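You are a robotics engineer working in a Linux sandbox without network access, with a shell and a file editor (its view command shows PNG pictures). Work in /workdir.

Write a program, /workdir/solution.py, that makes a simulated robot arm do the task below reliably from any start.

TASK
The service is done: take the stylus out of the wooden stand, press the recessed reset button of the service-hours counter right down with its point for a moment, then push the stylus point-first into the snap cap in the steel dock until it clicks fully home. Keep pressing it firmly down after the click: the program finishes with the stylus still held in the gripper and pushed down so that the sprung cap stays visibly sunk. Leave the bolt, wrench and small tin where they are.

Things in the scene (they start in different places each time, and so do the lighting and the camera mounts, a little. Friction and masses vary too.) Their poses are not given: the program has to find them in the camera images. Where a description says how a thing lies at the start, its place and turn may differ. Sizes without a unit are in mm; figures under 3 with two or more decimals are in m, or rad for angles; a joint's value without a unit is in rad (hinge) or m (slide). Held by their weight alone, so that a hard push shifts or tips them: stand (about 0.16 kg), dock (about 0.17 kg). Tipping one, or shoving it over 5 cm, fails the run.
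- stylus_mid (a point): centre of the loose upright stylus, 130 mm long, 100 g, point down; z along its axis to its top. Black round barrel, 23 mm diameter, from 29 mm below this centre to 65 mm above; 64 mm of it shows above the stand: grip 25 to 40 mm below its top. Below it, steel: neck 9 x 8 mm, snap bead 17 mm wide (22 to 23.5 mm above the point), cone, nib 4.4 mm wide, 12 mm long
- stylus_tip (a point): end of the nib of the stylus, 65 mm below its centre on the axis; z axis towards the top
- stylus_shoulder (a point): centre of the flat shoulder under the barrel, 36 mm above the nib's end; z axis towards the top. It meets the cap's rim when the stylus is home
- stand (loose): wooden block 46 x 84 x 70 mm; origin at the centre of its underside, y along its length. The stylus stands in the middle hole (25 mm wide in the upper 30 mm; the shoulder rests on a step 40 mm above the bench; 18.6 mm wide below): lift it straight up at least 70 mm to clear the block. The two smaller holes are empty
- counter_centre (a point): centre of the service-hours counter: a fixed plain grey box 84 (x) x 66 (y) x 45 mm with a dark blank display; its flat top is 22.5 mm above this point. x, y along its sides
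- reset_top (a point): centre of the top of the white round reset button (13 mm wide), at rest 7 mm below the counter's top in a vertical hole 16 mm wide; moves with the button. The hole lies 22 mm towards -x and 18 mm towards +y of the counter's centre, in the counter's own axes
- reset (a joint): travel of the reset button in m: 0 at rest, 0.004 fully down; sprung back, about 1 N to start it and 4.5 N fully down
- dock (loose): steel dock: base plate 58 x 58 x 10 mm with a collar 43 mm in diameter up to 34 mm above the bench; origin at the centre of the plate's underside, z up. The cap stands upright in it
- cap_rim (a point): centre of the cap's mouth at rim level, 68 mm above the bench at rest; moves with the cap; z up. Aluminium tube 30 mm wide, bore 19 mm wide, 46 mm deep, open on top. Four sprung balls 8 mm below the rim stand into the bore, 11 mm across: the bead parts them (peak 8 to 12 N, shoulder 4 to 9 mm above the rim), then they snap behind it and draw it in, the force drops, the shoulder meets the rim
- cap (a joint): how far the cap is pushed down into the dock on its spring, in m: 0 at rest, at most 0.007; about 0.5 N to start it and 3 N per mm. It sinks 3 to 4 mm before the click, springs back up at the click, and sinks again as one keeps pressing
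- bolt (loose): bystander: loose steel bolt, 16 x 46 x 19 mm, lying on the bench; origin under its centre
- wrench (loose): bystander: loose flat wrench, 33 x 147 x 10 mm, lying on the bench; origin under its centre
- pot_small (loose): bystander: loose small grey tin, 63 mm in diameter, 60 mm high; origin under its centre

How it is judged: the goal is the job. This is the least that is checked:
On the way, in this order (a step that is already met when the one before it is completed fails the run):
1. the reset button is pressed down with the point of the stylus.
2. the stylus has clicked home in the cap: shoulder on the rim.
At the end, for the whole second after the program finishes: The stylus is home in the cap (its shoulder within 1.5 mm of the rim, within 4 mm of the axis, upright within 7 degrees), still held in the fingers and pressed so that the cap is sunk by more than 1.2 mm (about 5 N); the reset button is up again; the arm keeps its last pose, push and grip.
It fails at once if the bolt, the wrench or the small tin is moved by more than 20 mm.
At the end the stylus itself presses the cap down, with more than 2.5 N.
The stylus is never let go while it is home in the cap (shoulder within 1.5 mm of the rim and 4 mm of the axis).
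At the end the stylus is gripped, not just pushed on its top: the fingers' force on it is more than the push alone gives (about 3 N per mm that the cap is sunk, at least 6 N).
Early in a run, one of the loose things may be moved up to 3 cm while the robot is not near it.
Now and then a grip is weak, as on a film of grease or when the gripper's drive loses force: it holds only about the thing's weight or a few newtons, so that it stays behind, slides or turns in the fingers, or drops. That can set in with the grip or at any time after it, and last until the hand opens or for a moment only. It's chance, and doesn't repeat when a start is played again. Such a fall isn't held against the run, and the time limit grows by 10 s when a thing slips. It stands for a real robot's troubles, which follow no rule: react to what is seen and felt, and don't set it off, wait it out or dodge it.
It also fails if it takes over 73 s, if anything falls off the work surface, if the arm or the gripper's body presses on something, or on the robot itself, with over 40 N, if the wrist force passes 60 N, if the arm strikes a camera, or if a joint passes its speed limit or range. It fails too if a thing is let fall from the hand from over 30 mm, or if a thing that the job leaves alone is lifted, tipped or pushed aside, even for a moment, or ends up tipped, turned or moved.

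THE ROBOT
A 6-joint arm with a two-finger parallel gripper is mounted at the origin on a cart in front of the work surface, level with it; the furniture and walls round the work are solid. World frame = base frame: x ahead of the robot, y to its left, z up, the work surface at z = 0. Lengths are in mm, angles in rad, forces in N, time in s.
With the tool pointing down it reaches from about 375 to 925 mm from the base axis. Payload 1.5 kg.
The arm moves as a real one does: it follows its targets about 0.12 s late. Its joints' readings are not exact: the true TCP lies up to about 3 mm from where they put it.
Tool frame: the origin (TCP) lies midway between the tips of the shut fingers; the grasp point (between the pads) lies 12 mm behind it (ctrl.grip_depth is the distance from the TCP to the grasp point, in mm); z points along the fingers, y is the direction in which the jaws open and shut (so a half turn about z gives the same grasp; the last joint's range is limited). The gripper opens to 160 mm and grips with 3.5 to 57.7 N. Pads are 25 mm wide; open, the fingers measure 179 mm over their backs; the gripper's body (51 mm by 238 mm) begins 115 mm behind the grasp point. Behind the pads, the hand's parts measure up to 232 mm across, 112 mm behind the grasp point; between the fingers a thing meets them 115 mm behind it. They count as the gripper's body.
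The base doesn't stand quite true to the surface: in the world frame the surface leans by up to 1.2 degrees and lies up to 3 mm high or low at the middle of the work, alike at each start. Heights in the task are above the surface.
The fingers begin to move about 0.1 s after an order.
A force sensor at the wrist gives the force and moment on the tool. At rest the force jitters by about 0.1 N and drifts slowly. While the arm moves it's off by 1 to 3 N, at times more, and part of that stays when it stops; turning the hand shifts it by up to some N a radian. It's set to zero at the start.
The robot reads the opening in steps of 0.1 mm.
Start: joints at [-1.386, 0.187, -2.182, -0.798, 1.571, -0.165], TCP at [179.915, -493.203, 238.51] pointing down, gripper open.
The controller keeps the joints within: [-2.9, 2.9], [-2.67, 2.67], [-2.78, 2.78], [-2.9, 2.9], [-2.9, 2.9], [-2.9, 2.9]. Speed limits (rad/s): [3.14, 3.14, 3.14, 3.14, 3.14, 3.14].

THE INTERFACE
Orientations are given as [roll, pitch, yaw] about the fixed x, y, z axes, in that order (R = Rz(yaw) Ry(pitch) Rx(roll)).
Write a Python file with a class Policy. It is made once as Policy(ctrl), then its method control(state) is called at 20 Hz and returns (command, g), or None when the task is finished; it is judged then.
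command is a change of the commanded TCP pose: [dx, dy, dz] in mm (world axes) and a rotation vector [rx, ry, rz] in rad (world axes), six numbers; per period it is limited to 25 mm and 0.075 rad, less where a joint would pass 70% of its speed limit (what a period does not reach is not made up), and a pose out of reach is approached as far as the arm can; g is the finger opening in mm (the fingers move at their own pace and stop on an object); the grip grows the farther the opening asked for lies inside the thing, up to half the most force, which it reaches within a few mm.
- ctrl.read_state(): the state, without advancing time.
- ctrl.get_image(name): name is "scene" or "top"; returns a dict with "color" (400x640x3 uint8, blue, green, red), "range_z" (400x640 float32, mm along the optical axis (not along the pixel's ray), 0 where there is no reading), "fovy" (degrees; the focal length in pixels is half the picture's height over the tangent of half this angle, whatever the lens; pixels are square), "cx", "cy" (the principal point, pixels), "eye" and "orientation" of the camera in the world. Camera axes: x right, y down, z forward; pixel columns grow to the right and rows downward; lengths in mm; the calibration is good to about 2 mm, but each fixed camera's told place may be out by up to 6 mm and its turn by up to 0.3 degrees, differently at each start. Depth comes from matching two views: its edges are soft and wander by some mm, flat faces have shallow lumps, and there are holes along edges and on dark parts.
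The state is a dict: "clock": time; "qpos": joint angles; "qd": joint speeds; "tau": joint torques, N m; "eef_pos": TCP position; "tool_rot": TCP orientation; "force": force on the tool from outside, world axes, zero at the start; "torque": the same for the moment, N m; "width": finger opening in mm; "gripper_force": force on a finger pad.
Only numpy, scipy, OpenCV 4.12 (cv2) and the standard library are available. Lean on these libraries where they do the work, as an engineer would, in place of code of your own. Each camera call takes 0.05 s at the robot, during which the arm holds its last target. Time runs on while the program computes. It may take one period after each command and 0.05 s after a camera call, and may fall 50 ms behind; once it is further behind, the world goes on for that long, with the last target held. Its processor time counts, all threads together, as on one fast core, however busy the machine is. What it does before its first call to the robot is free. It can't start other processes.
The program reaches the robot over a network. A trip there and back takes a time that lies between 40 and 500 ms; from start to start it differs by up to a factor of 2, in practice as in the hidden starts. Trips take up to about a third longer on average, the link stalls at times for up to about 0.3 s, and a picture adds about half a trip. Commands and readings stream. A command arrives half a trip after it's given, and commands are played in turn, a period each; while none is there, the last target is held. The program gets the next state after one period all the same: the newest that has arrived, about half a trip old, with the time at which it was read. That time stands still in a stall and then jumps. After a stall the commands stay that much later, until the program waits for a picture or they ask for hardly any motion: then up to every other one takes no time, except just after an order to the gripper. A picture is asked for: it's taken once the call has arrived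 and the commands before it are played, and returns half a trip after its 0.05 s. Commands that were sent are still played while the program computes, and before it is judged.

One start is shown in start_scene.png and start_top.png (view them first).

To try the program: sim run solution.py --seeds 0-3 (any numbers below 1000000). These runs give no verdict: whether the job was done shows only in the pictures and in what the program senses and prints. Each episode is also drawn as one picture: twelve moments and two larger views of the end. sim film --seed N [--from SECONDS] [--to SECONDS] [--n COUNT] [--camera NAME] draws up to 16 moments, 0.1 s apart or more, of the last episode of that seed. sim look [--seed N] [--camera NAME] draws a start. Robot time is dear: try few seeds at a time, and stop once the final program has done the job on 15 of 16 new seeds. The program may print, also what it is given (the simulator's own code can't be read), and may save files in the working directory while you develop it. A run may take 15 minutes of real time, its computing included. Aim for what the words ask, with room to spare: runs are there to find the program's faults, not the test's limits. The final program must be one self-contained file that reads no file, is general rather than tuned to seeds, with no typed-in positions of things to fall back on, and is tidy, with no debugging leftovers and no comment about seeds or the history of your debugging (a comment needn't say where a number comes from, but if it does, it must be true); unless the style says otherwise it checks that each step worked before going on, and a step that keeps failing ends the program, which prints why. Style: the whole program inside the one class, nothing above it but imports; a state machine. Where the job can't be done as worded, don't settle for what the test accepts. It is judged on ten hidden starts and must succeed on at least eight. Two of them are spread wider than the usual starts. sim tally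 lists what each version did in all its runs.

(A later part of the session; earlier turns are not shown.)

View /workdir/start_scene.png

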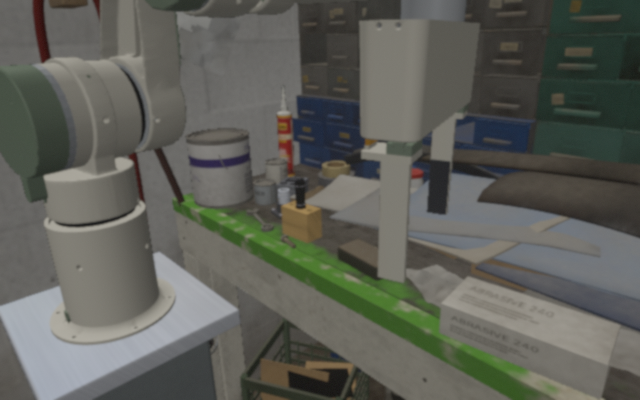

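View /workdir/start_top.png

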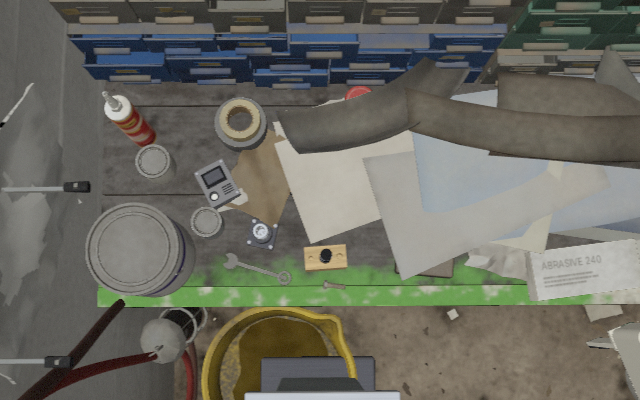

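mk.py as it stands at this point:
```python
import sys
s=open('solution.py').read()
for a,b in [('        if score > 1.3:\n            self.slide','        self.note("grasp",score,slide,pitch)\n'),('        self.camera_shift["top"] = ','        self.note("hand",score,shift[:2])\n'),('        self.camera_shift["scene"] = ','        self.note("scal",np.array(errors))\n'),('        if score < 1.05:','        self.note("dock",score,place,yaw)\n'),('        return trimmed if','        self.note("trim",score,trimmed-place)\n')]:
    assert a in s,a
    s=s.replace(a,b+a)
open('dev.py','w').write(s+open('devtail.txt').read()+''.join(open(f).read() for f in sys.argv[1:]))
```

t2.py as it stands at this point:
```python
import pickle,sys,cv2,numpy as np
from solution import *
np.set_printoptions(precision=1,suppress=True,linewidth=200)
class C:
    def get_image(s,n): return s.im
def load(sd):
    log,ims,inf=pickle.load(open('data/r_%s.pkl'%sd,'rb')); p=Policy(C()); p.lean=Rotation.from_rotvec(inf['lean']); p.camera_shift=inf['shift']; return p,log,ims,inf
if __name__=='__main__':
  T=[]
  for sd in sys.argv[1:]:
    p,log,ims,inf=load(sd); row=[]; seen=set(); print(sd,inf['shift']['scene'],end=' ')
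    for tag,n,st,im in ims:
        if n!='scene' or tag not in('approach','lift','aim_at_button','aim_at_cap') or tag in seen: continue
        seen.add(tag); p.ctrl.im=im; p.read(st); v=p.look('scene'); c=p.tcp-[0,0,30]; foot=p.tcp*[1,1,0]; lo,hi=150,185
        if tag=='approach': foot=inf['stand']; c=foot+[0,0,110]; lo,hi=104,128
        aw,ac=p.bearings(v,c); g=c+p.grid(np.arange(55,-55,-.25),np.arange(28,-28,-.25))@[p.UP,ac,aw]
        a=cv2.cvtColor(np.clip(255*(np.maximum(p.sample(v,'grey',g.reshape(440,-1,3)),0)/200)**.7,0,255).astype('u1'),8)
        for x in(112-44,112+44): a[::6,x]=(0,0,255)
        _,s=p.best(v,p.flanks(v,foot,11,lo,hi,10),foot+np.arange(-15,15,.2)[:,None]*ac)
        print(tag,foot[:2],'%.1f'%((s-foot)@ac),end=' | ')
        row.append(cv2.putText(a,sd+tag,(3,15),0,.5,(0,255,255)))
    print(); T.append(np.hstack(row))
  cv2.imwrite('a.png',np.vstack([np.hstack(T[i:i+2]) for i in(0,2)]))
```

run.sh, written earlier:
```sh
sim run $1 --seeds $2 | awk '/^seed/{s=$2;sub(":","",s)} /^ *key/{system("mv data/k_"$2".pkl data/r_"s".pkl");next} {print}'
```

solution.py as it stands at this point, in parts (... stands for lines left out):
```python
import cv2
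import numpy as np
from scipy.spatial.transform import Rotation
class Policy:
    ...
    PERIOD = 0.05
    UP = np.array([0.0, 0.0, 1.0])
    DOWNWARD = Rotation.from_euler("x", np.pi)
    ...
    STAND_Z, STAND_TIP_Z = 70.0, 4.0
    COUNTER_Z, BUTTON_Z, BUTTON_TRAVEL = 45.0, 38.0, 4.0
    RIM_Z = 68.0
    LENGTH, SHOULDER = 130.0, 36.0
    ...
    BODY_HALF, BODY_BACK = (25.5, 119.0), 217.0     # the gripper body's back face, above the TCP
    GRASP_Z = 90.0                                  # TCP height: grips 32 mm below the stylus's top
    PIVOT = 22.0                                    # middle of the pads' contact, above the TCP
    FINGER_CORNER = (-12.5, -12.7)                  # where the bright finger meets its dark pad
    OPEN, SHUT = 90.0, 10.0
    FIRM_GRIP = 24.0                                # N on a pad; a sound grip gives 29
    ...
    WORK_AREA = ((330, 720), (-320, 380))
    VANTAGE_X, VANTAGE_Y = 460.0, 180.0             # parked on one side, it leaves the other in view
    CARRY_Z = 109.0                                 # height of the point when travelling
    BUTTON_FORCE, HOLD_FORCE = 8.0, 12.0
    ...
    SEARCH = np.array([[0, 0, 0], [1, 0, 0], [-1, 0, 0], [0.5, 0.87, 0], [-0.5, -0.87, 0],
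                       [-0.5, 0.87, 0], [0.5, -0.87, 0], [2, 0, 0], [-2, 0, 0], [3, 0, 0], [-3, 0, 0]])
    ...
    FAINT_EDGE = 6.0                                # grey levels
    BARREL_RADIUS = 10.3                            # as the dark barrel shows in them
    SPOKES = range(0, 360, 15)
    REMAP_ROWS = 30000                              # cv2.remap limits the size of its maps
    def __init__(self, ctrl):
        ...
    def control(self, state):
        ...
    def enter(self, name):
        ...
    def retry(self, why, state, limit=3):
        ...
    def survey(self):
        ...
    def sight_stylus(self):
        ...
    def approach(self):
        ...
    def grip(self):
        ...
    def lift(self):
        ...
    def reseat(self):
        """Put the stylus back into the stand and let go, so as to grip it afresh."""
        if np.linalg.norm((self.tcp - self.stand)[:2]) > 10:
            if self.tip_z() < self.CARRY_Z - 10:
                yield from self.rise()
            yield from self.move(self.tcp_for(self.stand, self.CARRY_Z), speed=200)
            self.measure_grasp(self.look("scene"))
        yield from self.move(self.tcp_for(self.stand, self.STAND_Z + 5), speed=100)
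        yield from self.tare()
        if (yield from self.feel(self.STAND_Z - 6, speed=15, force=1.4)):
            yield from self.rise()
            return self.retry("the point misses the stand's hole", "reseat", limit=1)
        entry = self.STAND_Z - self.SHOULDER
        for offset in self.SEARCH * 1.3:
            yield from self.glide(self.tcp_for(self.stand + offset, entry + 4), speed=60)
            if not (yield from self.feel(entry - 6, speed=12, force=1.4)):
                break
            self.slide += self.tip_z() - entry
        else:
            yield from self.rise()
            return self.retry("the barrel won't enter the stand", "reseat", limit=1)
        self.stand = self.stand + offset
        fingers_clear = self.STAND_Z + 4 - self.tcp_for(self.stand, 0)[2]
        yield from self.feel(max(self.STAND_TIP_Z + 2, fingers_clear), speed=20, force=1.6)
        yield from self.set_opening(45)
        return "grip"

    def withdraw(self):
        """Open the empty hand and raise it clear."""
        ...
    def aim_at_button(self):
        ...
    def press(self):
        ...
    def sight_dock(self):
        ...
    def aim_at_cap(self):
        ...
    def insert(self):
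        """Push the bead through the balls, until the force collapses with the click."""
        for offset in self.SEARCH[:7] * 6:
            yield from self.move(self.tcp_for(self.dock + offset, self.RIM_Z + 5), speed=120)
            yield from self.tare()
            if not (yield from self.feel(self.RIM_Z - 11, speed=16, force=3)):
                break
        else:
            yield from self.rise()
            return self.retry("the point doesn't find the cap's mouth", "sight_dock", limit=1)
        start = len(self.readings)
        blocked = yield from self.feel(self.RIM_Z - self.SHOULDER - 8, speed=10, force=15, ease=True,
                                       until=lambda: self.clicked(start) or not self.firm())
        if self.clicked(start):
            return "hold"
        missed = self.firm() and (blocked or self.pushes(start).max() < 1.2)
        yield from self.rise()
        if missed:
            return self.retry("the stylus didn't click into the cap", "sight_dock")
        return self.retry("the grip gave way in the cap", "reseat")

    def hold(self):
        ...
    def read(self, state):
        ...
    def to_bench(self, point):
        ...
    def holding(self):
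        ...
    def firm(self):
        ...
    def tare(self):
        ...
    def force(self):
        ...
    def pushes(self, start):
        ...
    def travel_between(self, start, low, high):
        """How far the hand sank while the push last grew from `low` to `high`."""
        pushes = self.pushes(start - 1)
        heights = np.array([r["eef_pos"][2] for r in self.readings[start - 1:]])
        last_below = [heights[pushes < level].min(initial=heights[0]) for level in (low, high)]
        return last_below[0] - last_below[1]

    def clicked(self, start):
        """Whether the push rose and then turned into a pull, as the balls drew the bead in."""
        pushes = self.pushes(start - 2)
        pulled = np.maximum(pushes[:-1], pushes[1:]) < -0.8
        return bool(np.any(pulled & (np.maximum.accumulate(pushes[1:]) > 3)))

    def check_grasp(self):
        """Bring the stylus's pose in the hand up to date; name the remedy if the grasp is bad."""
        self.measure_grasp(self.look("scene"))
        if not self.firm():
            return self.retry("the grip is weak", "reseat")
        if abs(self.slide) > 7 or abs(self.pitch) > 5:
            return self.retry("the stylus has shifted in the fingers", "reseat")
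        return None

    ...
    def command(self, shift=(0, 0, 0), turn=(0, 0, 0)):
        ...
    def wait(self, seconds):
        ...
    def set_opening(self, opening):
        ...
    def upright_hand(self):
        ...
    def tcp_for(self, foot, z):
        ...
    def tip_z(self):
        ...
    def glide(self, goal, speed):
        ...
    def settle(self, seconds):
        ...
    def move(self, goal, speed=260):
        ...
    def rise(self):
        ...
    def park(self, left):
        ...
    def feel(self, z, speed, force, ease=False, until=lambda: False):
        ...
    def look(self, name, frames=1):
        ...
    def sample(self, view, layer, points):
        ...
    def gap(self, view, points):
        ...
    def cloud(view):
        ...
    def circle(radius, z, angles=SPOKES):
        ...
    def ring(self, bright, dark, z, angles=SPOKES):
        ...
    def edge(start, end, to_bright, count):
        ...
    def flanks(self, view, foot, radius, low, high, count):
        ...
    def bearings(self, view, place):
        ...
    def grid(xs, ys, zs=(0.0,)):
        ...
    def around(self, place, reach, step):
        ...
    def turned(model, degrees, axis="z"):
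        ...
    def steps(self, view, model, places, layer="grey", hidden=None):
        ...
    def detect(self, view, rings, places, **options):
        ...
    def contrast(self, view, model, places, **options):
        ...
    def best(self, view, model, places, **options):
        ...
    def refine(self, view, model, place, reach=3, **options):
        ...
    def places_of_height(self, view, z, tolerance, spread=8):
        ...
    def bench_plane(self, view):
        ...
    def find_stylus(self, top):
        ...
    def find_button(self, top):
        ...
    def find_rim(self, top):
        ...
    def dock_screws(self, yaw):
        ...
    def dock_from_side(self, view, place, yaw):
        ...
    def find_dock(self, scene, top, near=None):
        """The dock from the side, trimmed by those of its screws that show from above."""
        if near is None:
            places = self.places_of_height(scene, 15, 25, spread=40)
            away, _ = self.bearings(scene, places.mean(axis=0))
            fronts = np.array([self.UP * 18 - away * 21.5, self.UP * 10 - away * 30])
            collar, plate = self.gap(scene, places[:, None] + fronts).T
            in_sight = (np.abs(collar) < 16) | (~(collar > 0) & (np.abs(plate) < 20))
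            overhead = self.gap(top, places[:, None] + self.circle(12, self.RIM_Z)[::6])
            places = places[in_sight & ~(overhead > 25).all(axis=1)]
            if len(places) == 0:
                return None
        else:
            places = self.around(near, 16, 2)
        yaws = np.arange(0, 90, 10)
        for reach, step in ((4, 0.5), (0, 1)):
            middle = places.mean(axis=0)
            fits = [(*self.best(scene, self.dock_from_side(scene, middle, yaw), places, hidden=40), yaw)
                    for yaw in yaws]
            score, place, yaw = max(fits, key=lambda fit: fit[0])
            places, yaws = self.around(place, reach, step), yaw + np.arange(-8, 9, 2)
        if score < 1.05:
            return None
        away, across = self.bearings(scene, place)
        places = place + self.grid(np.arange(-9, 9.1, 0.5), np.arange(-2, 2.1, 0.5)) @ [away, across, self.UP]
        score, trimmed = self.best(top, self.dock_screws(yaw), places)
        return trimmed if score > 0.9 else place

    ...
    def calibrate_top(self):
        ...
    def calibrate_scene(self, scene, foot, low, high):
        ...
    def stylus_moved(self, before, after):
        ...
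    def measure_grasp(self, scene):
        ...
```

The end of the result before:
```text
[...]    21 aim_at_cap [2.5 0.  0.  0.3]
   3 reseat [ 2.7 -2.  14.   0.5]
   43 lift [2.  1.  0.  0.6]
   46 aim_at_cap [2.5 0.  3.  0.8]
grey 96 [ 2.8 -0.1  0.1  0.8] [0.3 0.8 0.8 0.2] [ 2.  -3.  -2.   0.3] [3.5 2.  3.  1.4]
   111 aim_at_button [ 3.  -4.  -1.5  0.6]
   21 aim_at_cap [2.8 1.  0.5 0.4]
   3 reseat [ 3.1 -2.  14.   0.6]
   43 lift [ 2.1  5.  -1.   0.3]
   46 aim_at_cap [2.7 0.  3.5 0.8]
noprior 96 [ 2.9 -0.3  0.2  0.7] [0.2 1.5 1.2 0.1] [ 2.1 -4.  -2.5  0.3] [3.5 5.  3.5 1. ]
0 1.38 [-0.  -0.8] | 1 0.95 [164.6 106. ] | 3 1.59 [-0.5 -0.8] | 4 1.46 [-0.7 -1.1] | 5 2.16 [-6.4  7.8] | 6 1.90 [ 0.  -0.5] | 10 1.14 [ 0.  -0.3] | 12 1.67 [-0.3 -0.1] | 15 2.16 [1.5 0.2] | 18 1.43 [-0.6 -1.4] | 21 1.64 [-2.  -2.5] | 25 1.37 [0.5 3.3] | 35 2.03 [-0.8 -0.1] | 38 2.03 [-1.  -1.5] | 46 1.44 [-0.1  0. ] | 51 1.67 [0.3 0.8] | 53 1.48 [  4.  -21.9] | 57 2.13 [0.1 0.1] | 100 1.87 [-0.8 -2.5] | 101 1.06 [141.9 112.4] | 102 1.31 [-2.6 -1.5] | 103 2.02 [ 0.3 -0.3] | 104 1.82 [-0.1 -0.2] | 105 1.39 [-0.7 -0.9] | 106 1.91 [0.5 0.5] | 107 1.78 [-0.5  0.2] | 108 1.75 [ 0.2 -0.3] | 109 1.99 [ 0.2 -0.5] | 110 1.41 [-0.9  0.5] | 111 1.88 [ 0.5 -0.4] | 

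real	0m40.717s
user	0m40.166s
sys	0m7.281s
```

```bash
cd /workdir; python3 - <<'E'
s=open('solution.py').read()
def rep(a,b):
    global s
    assert s.count(a)==1,(s.count(a),a)
    s=s.replace(a,b)
rep('score < 1.05:','score < 1.12:')
rep('''            yield from self.rise()
            return self.retry("the point misses the stand's hole", "reseat", limit=1)''','''            return self.retry("the point misses the stand's hole", "lift", limit=1)''')
rep('''            yield from self.rise()
            return self.retry("the barrel won't enter the stand", "reseat", limit=1)''','''            return self.retry("the barrel won't enter the stand", "lift", limit=1)''')
rep('''        fingers_clear = self.STAND_Z + 4 - self.tcp_for(self.stand, 0)[2]
        yield from self.feel(max(self.STAND_TIP_Z + 2, fingers_clear), speed=20, force=1.6)
''','''        fingers_clear = self.STAND_Z + 4 - self.tcp_for(self.stand, 0)[2]
        for z, speed in ((self.STAND_TIP_Z + 4, 25), (self.STAND_TIP_Z - 7, 9)):
            if (yield from self.feel(max(z, fingers_clear), speed, force=1.4)) or z < fingers_clear:
                break
        else:
            return self.retry("the stylus doesn't come to rest in the stand", "lift", limit=1)
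''')
open('solution.py','w').write(s)
E
sed -i 's/score < 1.05:/score < 1.12:/' mk.py
python3 mk.py after.txt; bash run.sh dev.py 43,53 | sed 's/ | [0-9.]* >[a-z_]*//g' | grep -v drawn
. ./tf.sh; t 48 "WHEN=lambda s:s.name=='press' and s.tip_z()<41; KX=-1.0
def ACT(s): s.kick=22"
```

```text
seed 43: ran (61.34 s, 0.47 s of it while the program computed)
  peaks (forces smoothed over 0.04 s; joint_speed as a share of its limit): {'wrist_N': 13.71, 'joint_speed': 0.33}
  printed:
    34.0 s: the grip gave way in the cap; next: reseat.
    Done: button pressed, stylus clicked home and held down with 13.2 N.
    after [-3.88 -0.66 13.1 ] 27.02 28.847498444938537
    after [-3.99 -0.62 13.1 ] 27.02 28.847479567593837
    after [-3.92 -0.48 13.12] 27.02 28.847441658472235
    after [-3.96 -0.52 13.17] 27.03 28.847383967404312
    0.0 stylus 0.95 [540. -58.] | 0.0 button 0.93 [598. 266.] | 0.0 rim 0.86 [572. 112.] | 5.7 stylus 0.95 [540. -58.] | 7.9 hand 2.92 [-1.45 -1.85] | 7.9 scal [-2.6   1.71  6.38] | 13.5 grasp 2.06 2.00 -1.00 | 15.7 hand 3.16 [-0.45 -1.7 ] | 15.7 grasp 2.79 -1.00 -1.00 | 20.2 travel 4.12 tipz 32.51 [-1.9  -0.98 10.66] | 24.1 rim 0.86 [570. 134.] | 26.5 hand 3.33 [0.15 0.4 ] | 26.5 grasp 2.34 0.00 0.00 | 35.7 grasp 2.07 2.00 -0.50 | 47.0 grasp 2.02 2.00 -1.50 | 48.4 rim 0.90 [568. 134.] | 50.8 hand 3.30 [0. 0.] | 50.8 grasp 2.32 -1.00 -1.00 | 59.8 grasp 2.57 -3.00 -1.00 | 59.8 end tipz 27.03 [-3.96 -0.52 13.17] minpad 28.84
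seed 53: ran (34.71 s, 1.29 s of it while the program computed)
  peaks (forces smoothed over 0.04 s; joint_speed as a share of its limit): {'wrist_N': 11.96, 'joint_speed': 0.21}
  printed:
    Done: button pressed, stylus clicked home and held down with 12.2 N.
    after [-2.55  1.57 12.27] 28.14 28.831876181066036
    after [-2.61  1.74 12.29] 28.13 28.831882551312447
    after [-2.58  1.69 12.25] 28.14 28.83191306143999
    after [-2.55  1.6  12.38] 28.14 28.831871319562197
    0.0 stylus 0.95 [562.  18.] | 0.0 button 0.91 [532. 232.] | 0.0 rim 0.73 [ 520. -110.] | 4.6 stylus 0.95 [562.  18.] | 6.6 hand 3.04 [-0.45  4.45] | 6.6 scal [2.4  3.08 1.26] | 12.0 grasp 2.69 0.00 -1.00 | 13.8 hand 3.24 [0.55 0.15] | 13.8 grasp 3.08 -1.00 0.00 | 17.8 travel 3.80 tipz 33.17 [-1.72 -0.9  10.33] | 20.2 rim 0.39 [632. 366.] | 20.2 rim 0.37 [578.  58.] | 20.2 dock 1.49 [ 524.5 -128.     0. ] 0 | 20.2 trim 0.45 [ 1.72 -1.14  0.  ] | 23.7 hand 2.66 [-0.3  1. ] | 23.7 grasp 2.79 0.00 0.00 | 23.7 scal [-1.    0.28  0.19] | 23.7 dock 1.47 [ 524.5 -128.     0. ] 0 | 23.7 trim 0.50 [ 1.35 -1.48  0.  ] | 33.2 grasp 2.72 -29.00 0.50 | 33.2 end tipz 57.14 [-2.55  1.6  12.38] minpad 28.82
2 run
seed 48: ran (52.63 s, 0.28 s of it while the program computed)
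  peaks (forces smoothed over 0.04 s; joint_speed as a share of its limit): {'wrist_N': 13.8, 'joint_speed': 0.3}
  printed:
    21.2 s: the grip gave way on the button; next: reseat.
    Done: button pressed, stylus clicked home and held down with 13.8 N.
    0.0 stylus 0.94 [566.  86.] | 0.0 button 0.92 [522. 208.] | 0.0 rim 0.87 [526. -20.] | 0.0 >survey | 1.0 >sight_stylus | 4.8 stylus 0.94 [566.  86.] | 4.8 >approach | 7.2 hand 3.34 [-5.7   4.85] | 7.2 scal [-4.8   3.55 -4.2 ] | 7.2 >grip | 11.2 >lift | 12.7 grasp 2.62 1.00 -1.00 | 12.7 >aim_at_button | 14.1 hand 3.42 [-0.3 -0.3] | 14.1 grasp 2.95 0.00 0.00 | 14.1 >press | 21.2 >reseat | 22.7 grasp 2.37 -4.00 -12.00 | 30.0 >grip | 33.1 >lift | 34.6 grasp 2.63 1.00 -0.50 | 34.6 >aim_at_button | 36.0 hand 3.42 [ 0.   -0.15] | 36.0 grasp 2.98 0.00 0.00 | 36.0 >press | 40.1 travel 4.10 tipz 33.60 [-1.87 -0.93 10.6 ] | 41.4 >sight_dock | 42.4 rim 0.88 [516. -30.] | 42.4 >aim_at_cap | 44.4 hand 3.00 [0.85 0.7 ] | 44.4 grasp 3.03 0.00 1.00 | 44.4 >insert | 49.6 >hold | 51.2 >done | 51.2 end tipz 27.57 [-4.67  0.77 13.81] minpad 28.77
```

```bash
cd /workdir; python3 - <<'E'
import pickle,numpy as np
np.set_printoptions(precision=1,suppress=True)
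log=pickle.load(open('data/r_43.pkl','rb'))[0]
for l in log:
    if 29.9<l[3]['clock']<34.3: print(l[3]['clock'],round(l[1][2]-86,1),round(l[2][2]-86,1),l[3]['force'],round(l[3]['gripper_force']))
E
sim film --seed 43 --from 30 --to 35 --n 12
```

```text
29.9083 49.5 51.9 [-0.7  0.2 -1. ] 29
29.9583 49.0 51.4 [-0.8  0.  -1. ] 29
30.0083 48.5 50.9 [-0.7 -0.2 -0.5] 29
30.0583 48.0 50.4 [-0.4  0.1 -0.8] 29
30.1 47.5 50.0 [-0.6 -0.1 -0.8] 29
30.15 47.0 49.5 [-0.4  0.  -0.9] 29
30.2 46.5 49.0 [-0.7  0.  -1. ] 29
30.2583 46.0 48.4 [-0.4  0.1 -0.9] 29
30.3083 45.5 47.9 [-0.4 -0.4 -0.7] 29
30.3583 45.0 47.4 [-0.3 -0.2 -0.8] 29
30.4083 44.5 46.9 [-0.5 -0.  -0.7] 29
30.4583 44.0 46.4 [-0.5 -0.2 -0.7] 29
30.5083 43.5 45.9 [-0.6 -0.2 -0.5] 29
30.5583 43.0 45.5 [-0.4 -0.  -0.6] 29
30.5917 42.5 45.2 [-0.2  0.  -0.7] 29
30.6583 42.0 44.5 [-0.3  0.3 -0.9] 29
30.7 41.5 44.1 [-0.2  0.3 -0.7] 29
30.7583 41.0 43.7 [-0.4  0.2 -0.3] 29
30.8 40.5 43.3 [-0.6  0.7  0. ] 29
30.8583 40.0 42.8 [-0.7  0.3  0.7] 29
30.9083 39.5 42.4 [-0.6  0.5  0.8] 29
30.9583 39.0 41.9 [-0.6  0.1  1.3] 29
31.0083 38.5 41.4 [-0.6  0.4  1.6] 29
31.0583 38.0 40.9 [-0.6  0.5  2. ] 29
31.0917 37.5 40.5 [-0.9  0.4  2. ] 29
31.1583 37.0 39.8 [-0.6  0.3  2.1] 29
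31.2 36.5 39.3 [-0.4  0.4  1.7] 29
31.2583 36.0 38.7 [0.2 0.1 0.7] 29
31.3083 35.5 37.9 [-0.1  0.6  1.2] 29
31.35 35.0 37.4 [0.5 0.6 0.3] 29
31.4 34.5 36.9 [0.2 0.3 0.9] 29
31.4583 34.0 36.6 [-0.4  0.5  1.7] 29
31.5083 33.5 36.1 [-0.   0.6  1.5] 29
31.55 33.0 35.3 [ 0.3  0.1 -2.6] 29
31.6083 32.5 33.6 [-0.5 -0.4 -3.2] 29
31.6583 32.0 32.8 [-0.6 -0.  -2.9] 29
31.7 31.5 32.6 [-0.6 -0.1 -2.6] 29
31.7583 31.0 32.4 [-0.7 -0.3 -2.3] 29
31.8 30.5 32.1 [-1.1 -0.4 -2. ] 29
31.8583 30.0 31.9 [-1.2 -0.3 -1.5] 29
31.9083 29.5 31.6 [-1.4 -0.2 -1.3] 29
31.9583 29.0 31.4 [-1.7 -0.5 -0.6] 29
32.0083 28.5 31.2 [-1.3 -0.5  0.4] 29
32.0583 28.0 30.9 [-1.8 -0.7  1.3] 29
32.1083 27.5 30.6 [-2.2 -0.5  2.1] 29
32.1583 27.0 30.3 [-1.9 -0.4  2.8] 29
32.2083 26.5 29.9 [-2.1 -0.6  4.1] 29
32.25 26.0 29.6 [-2.5 -0.5  5.4] 29
32.3 25.5 29.2 [-3.1 -0.7  6.4] 29
32.35 25.1 28.8 [-3.1 -0.7  7.2] 29
32.4083 24.7 28.5 [-3.3 -0.7  8.4] 29
32.4583 24.3 28.3 [-3.5 -0.6  8.8] 29
32.5083 24.0 28.0 [-3.5 -0.4  9.7] 29
32.55 23.7 27.7 [-3.7 -0.6 10.3] 29
32.6083 23.7 27.5 [-3.9 -0.4 11.2] 29
32.6583 23.7 27.3 [-4.  -0.5 11.5] 29
32.7083 23.7 27.1 [-4.2 -0.2 12.2] 29
32.7583 23.7 26.9 [-4.3 -0.3 12.8] 29
32.8 23.7 26.8 [-4.2 -0.4 13.1] 29
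32.8583 23.7 26.8 [-4.6 -0.3 13.3] 29
32.9083 24.2 26.8 [-4.3 -0.3 13.2] 29
32.9583 25.6 26.8 [-4.4 -0.3 13.2] 29
33.0083 28.0 26.8 [-4.2 -0.3 13.2] 29
33.05 31.1 26.8 [-4.4 -0.4 13.3] 29
33.1083 35.1 26.8 [-4.4 -0.2 13.1] 29
33.15 39.8 26.9 [-3.8 -0.2 12.4] 29
33.2083 45.0 27.8 [-1.9 -0.   9.7] 29
33.25 50.8 29.1 [0.2 0.  6.2] 29
33.2833 56.9 30.3 [0.7 0.4 2.8] 29
33.3583 63.2 33.3 [ 0.2  0.1 -6.4] 29
33.4083 69.6 36.2 [-4.3 -0.  -5.4] 29
33.45 75.9 40.5 [-3.   0.5 -1.7] 29
33.5083 81.9 46.8 [ 0.  -0.2 -1.2] 29
33.5583 87.7 52.5 [-0.2 -1.  -1.5] 29
33.6083 92.9 58.7 [-1.1  0.6 -1.3] 29
33.6583 97.6 65.2 [-0.7 -0.4 -1.3] 29
33.7083 101.6 71.8 [-0.4 -0.8 -1.1] 29
33.7417 104.8 76.1 [-0.6  0.1 -0.9] 29
33.8083 107.1 84.4 [-0.6  0.3 -0.4] 29
33.8417 108.5 88.3 [-0.3 -0.1 -0.8] 29
33.9083 109.0 95.4 [-0.2  0.2 -1.2] 29
33.9583 109.0 99.9 [-0.3 -0.3 -0.6] 29
34.0083 109.0 103.6 [-0.7 -0.3 -0.8] 29
34.0583 109.0 106.4 [-0.7 -0.1 -0.9] 29
34.1083 109.0 108.2 [-0.6 -0.2 -1. ] 29
34.15 109.0 109.0 [-0.8  0.1 -0.7] 29
34.2 109.0 109.1 [-0.3  0.1 -0.9] 29
34.25 109.0 108.8 [-0.8  0.9 -1.5] 29
picture: /workdir/pics/part_0_43.png
```

```bash
cd /workdir; python3 - <<'E'
import pickle,glob,numpy as np
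R=[]
for f in sorted(glob.glob('data/r_*')):
    log=pickle.load(open(f,'rb'))[0]
    L=[l for l in log if l[0] in('insert','hold')]
    z=np.array([l[2][2]-86 for l in L]);F=np.array([l[3]['force'][2] for l in L]); zc=np.array([l[1][2]-86 for l in L])
    i=np.nonzero(zc>72.9)[0][-1]; F=F-F[i-3:i+1].mean(); z,F=z[i:],F[i:]; p=np.maximum(F[1:],F[:-1]); k=p.argmin()
    R.append((F[:k].max(),p[k],z[k],(F[k-3:]<-.8).sum(),p[(z[1:]>45)&(z[1:]<58)].min()))
R=np.array(R); np.set_printoptions(precision=1,suppress=True,linewidth=200)
for n,r in zip(['peak','pull','z','n','noise'],R.T): print(n,np.sort(r))
E
```

```text
<stdin>:7: RuntimeWarning: Mean of empty slice.
numpy/_core/_methods.py:144: RuntimeWarning: invalid value encountered in scalar divide
  ret = ret.dtype.type(ret / rcount)
Traceback (most recent call last):
  File "<stdin>", line 8, in <module>
ValueError: zero-size array to reduction operation maximum which has no identity
```

```bash
cd /workdir; rm data/r_2.pkl; python3 - <<'E'
import pickle,glob,numpy as np
R=[]
for f in sorted(glob.glob('data/r_*')):
    log=pickle.load(open(f,'rb'))[0]
    L=[l for l in log if l[0] in('insert','hold')]
    z=np.array([l[2][2]-86 for l in L]);F=np.array([l[3]['force'][2] for l in L]); zc=np.array([l[1][2]-86 for l in L])
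    i=np.nonzero(zc>72.9)[0][-1]; F=F-F[i-3:i+1].mean(); z,F=z[i:],F[i:]; p=np.maximum(F[1:],F[:-1]); k=p.argmin()
    R.append((F[:k].max(),p[k],z[k],(F[k-3:]<-.8).sum(),p[(z[1:]>45)&(z[1:]<58)].min()))
R=np.array(R); np.set_printoptions(precision=1,suppress=True,linewidth=200)
for n,r in zip(['peak','pull','z','n','noise'],R.T): print(n,np.sort(r))
E
```

```text
peak [3.3 3.3 3.4 3.8 4.  4.2 4.2 4.3 5.  5.  5.1 5.1 5.1 5.1 5.2 5.4 5.4 5.5 5.5 5.5 5.6 5.6 5.6 5.6 5.7 5.7 5.9 5.9 6.  6.1 6.1 6.2]
pull [-4.4 -3.6 -3.4 -3.2 -3.2 -3.1 -3.  -3.  -3.  -2.9 -2.9 -2.9 -2.9 -2.9 -2.7 -2.6 -2.6 -2.5 -2.4 -2.4 -2.4 -2.4 -2.3 -2.2 -2.2 -2.2 -2.1 -2.1 -2.  -1.9 -1.8 -1.8]
z [32.8 32.9 33.  33.  33.3 33.7 33.7 33.8 33.9 34.1 34.1 34.1 34.2 34.2 34.2 34.3 34.3 34.3 34.4 34.4 34.5 34.5 34.6 34.8 34.8 34.9 35.  35.1 35.5 35.7 35.9 36.4]
n [ 5.  6.  7.  7.  7.  7.  7.  7.  7.  8.  8.  8.  8.  8.  8.  8.  9.  9.  9.  9.  9.  9. 10. 10. 10. 10. 10. 11. 11. 12. 14. 15.]
noise [-0.6 -0.6 -0.5 -0.5 -0.5 -0.4 -0.4 -0.4 -0.4 -0.4 -0.4 -0.4 -0.4 -0.4 -0.3 -0.3 -0.3 -0.3 -0.3 -0.2 -0.2 -0.2 -0.2 -0.2 -0.2 -0.2 -0.1 -0.1 -0.1 -0.1 -0.1 -0.1]
```

```bash
cd /workdir; python3 - <<'E'
s=open('solution.py').read()
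def rep(a,b):
    global s
    assert s.count(a)==1,(s.count(a),a)
    s=s.replace(a,b)
a=s.index('    def clicked('); b=s.index('    def check_grasp')
s=s[:a]+'''    def clicked(self, start):
        """Whether the push turned into a pull, the balls' draw, with the shoulder near the rim."""
        pushes = np.convolve(self.pushes(start - 3), np.ones(3) / 3, mode="valid")
        tcps = self.to_bench(np.array([r["eef_pos"] for r in self.readings[start - 1:]]))
        deep = tcps[:, 2] < self.tcp_for(0, self.RIM_Z - self.SHOULDER + 12)[2]
        return bool(np.any(deep & (pushes < -0.9) & (np.maximum.accumulate(pushes) > 1.2)))

'''+s[b:]
rep('''        blocked = yield from self.feel(self.RIM_Z - self.SHOULDER - 8, speed=10, force=15, ease=True,
                                       until=''','''        yield from self.feel(self.RIM_Z - self.SHOULDER - 8, speed=10, force=15, ease=True,
                             until=''')
rep('(blocked or self','(self.force()[2] > 9 or self')
open('solution.py','w').write(s)
E
python3 - <<'E'
from t2 import *
import glob
out=[]
for f in sorted(glob.glob('data/r_*')):
    p,log,_,_=load(f[7:-4]); L=[l for l in log if l[0] in('insert','hold')]; start=None
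    for l in L:
        p.read(l[3]); zc=l[1][2]-86
        if zc>72.9: p.force_zero=np.mean([r['force'] for r in p.readings[-4:]],0); start=None; done=False
        if zc<56 and start is None: start=len(p.readings)
        if start and not done and p.clicked(start): out.append(round(float(p.tip_z()))); done=True
print(len(glob.glob('data/r_*')),len(out),out)
E
sim run solution.py --seeds 2000-2007 | sed 's/(forces smoothed.*limit)//' | grep -v printed
```

```text
32 33 [34, 33, 35, 32, 34, 35, 35, 35, 34, 34, 35, 35, 35, 34, 35, 34, 34, 35, 35, 35, 34, 34, 34, 34, 33, 34, 33, 36, 35, 34, 35, 35, 34]
seed 2000: ran (55.65 s, 1.77 s of it while the program computed)
  peaks : {'wrist_N': 13.8, 'joint_speed': 0.21}
    20.6 s: the grip gave way on the button; next: reseat.
    Done: button pressed, stylus clicked home and held down with 14.0 N.
seed 2001: ran (33.9 s, 0.27 s of it while the program computed)
  peaks : {'wrist_N': 13.85, 'joint_speed': 0.33}
    Done: button pressed, stylus clicked home and held down with 14.4 N.
seed 2002: ran (37.87 s, 0.27 s of it while the program computed)
  peaks : {'wrist_N': 13.59, 'joint_speed': 0.33}
    11.8 s: the grip is weak; next: grip.
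    Done: button pressed, stylus clicked home and held down with 13.6 N.
seed 2003: ran (33.12 s, 0.26 s of it while the program computed)
  peaks : {'wrist_N': 12.14, 'joint_speed': 0.33}
    Done: button pressed, stylus clicked home and held down with 12.9 N.
seed 2004: ran (32.27 s, 0.33 s of it while the program computed)
  peaks : {'wrist_N': 12.73, 'joint_speed': 0.33}
    Done: button pressed, stylus clicked home and held down with 13.1 N.
seed 2005: ran (30.05 s, 0.32 s of it while the program computed)
  peaks : {'wrist_N': 12.56, 'joint_speed': 0.21}
    Done: button pressed, stylus clicked home and held down with 12.9 N.
seed 2006: ran (31.97 s, 0.37 s of it while the program computed)
  peaks : {'wrist_N': 13.08, 'joint_speed': 0.22}
    Done: button pressed, stylus clicked home and held down with 13.6 N.
seed 2007: ran (33.3 s, 2.3 s of it while the program computed)
  peaks : {'wrist_N': 13.0, 'joint_speed': 0.23}
    Done: button pressed, stylus clicked home and held down with 13.4 N.
seed 2000 drawn, picture: /workdir/pics/film_71_2000.png
seed 2001 drawn, picture: /workdir/pics/film_71_2001.png
seed 2002 drawn, picture: /workdir/pics/film_71_2002.png
seed 2003 drawn, picture: /workdir/pics/film_71_2003.png
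seed 2004 drawn, picture: /workdir/pics/film_71_2004.png
seed 2005 drawn, picture: /workdir/pics/film_71_2005.png
seed 2006 drawn, picture: /workdir/pics/film_71_2006.png
seed 2007 drawn, picture: /workdir/pics/film_71_2007.png
8 run
```

```bash
cd /workdir; sim run solution.py --seeds 2008-2015 | sed 's/(forces smoothed.*limit)//' | grep -v -e printed -e drawn; python3 - <<'E'
import cv2,glob,numpy as np
T=[]
for s in range(2000,2016):
    a=cv2.imread(glob.glob('pics/film_*_%d.png'%s)[0])[815:985,800:1000]
    T.append(cv2.putText((255*(cv2.resize(a,None,fx=2.4,fy=2.4,interpolation=2)/255.)**.65).astype('u1'),str(s),(5,20),0,.7,(0,255,255),2))
cv2.imwrite('a.png',np.vstack([np.hstack(T[i:i+4]) for i in range(0,16,4)]))
E
sim tally | tail -8
```

View /workdir/a.png

View /workdir/pics/film_71_2000.png

```text
seed 2008: ran (34.45 s, 0.35 s of it while the program computed)
  peaks : {'wrist_N': 13.37, 'joint_speed': 0.33}
    Done: button pressed, stylus clicked home and held down with 13.7 N.
seed 2009: ran (33.01 s, 0.31 s of it while the program computed)
  peaks : {'wrist_N': 12.7, 'joint_speed': 0.33}
    Done: button pressed, stylus clicked home and held down with 13.1 N.
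seed 2010: ran (31.5 s, 0.37 s of it while the program computed)
  peaks : {'wrist_N': 12.39, 'joint_speed': 0.22}
    Done: button pressed, stylus clicked home and held down with 13.1 N.
seed 2011: ran (55.13 s, 0.38 s of it while the program computed)
  peaks : {'wrist_N': 12.11, 'joint_speed': 0.24}
    20.4 s: the grip gave way on the button; next: reseat.
    31.7 s: the grip is weak; next: grip.
    Done: button pressed, stylus clicked home and held down with 13.0 N.
seed 2012: ran (33.17 s, 0.35 s of it while the program computed)
  peaks : {'wrist_N': 13.09, 'joint_speed': 0.33}
    Done: button pressed, stylus clicked home and held down with 13.4 N.
seed 2013: ran (33.5 s, 0.33 s of it while the program computed)
  peaks : {'wrist_N': 12.26, 'joint_speed': 0.33}
    Done: button pressed, stylus clicked home and held down with 12.9 N.
seed 2014: ran (31.81 s, 0.42 s of it while the program computed)
  peaks : {'wrist_N': 13.66, 'joint_speed': 0.23}
    Done: button pressed, stylus clicked home and held down with 13.7 N.
seed 2015: ran (31.1 s, 0.28 s of it while the program computed)
  peaks : {'wrist_N': 13.07, 'joint_speed': 0.22}
    Done: button pressed, stylus clicked home and held down with 13.1 N.
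8 run
version 10, inj.py: 1 runs, on seeds 4; peak wrist force 13 N, highest fall 8 mm, largest shift of a thing to be left alone 0 mm
version 11, inj.py: 1 runs, on seeds 5; peak wrist force 14 N, highest fall 0 mm, largest shift of a thing to be left alone 0 mm
version 12, inj.py: 1 runs, on seeds 6; peak wrist force 13 N, highest fall 0 mm, largest shift of a thing to be left alone 1 mm
version 13, dev.py: 12 runs, on seeds 100-111; peak wrist force 14 N, highest fall 0 mm, largest shift of a thing to be left alone 1 mm
version 14, dev.py: 3 runs, on seeds 43,46,53; peak wrist force 13 N, highest fall 7 mm, largest shift of a thing to be left alone 3 mm
version 15, dev.py: 2 runs, on seeds 43,53; peak wrist force 14 N, highest fall 0 mm, largest shift of a thing to be left alone 1 mm
version 16, inj.py: 1 runs, on seeds 48; peak wrist force 14 N, highest fall 0 mm, largest shift of a thing to be left alone 1 mm
version 17, solution.py as it stands: 16 runs, on seeds 2000-2015; peak wrist force 14 N, highest fall 0 mm, largest shift of a thing to be left alone 1 mm
```

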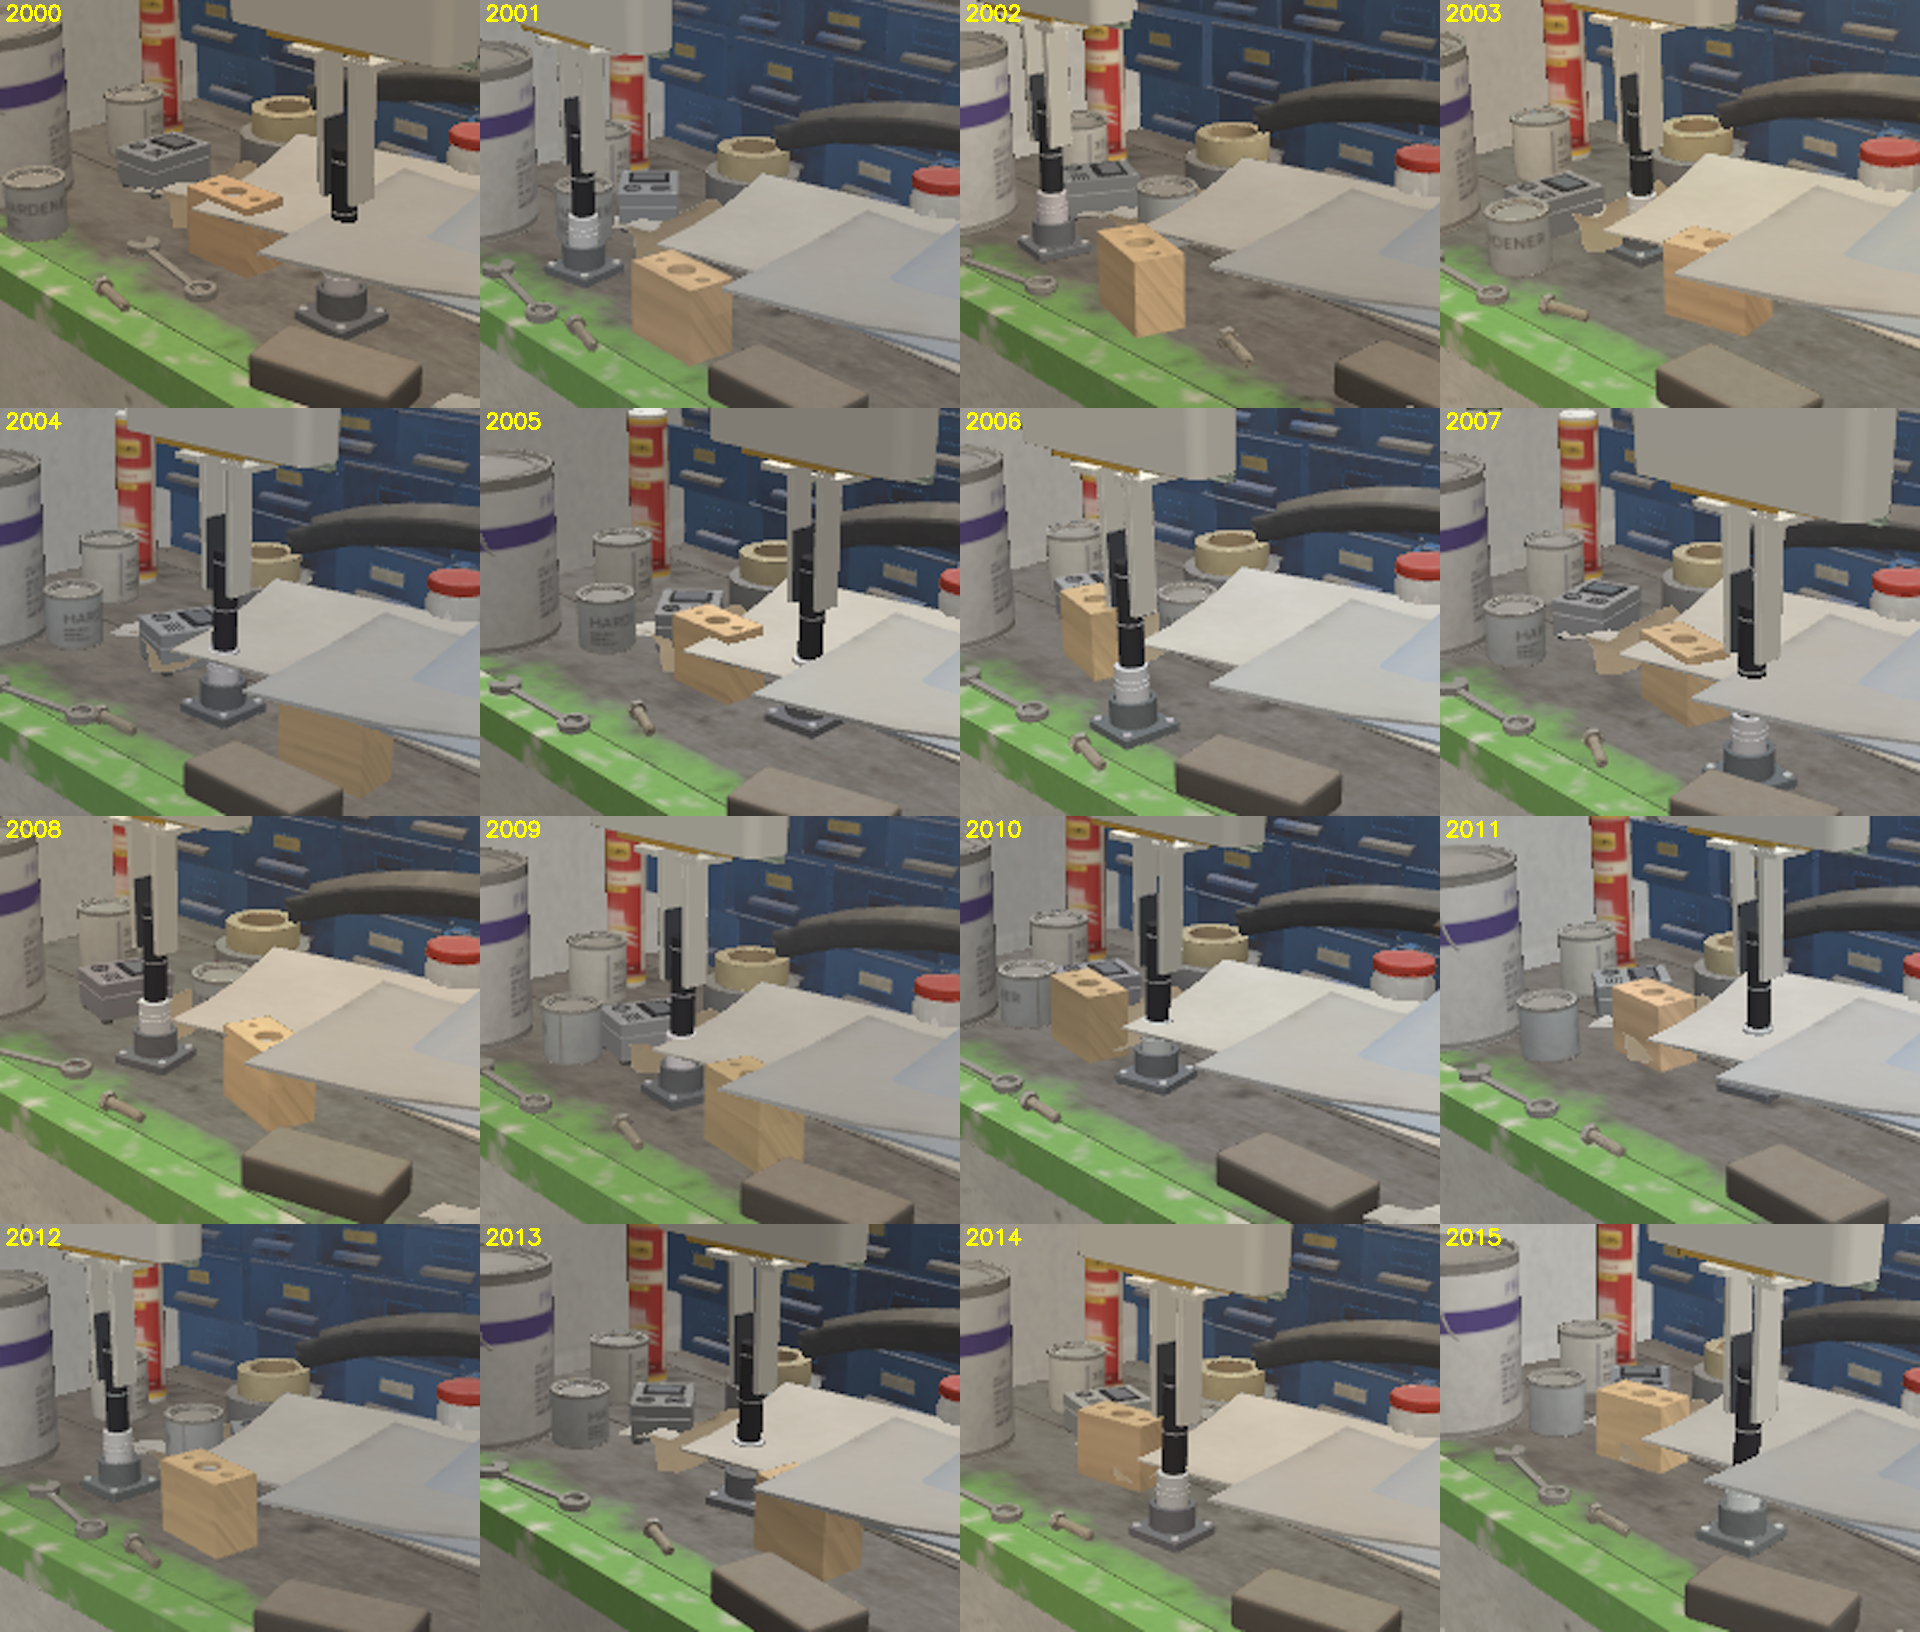

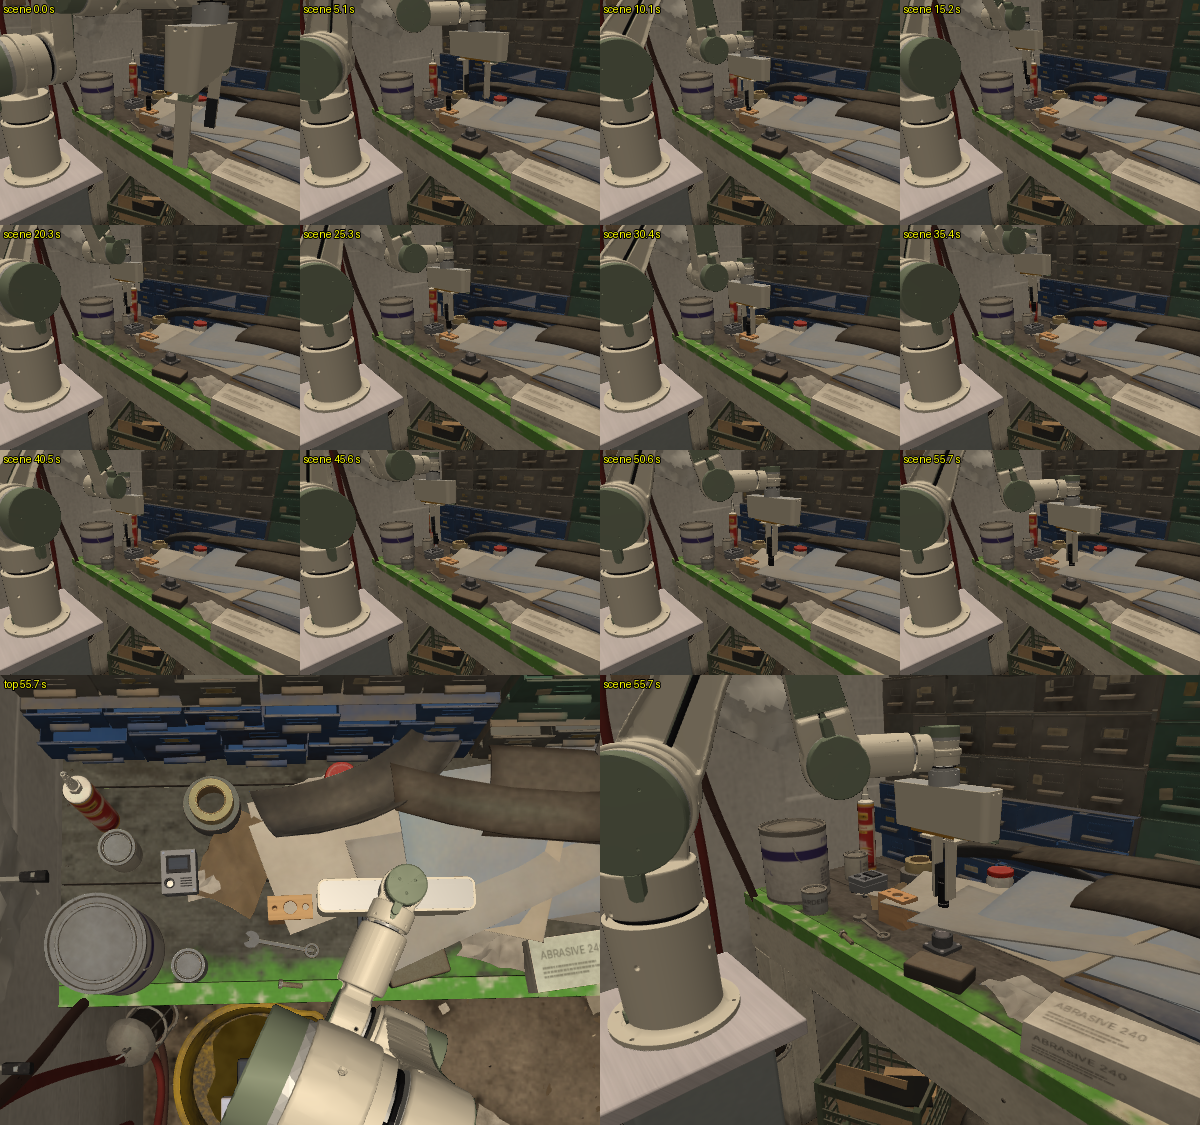

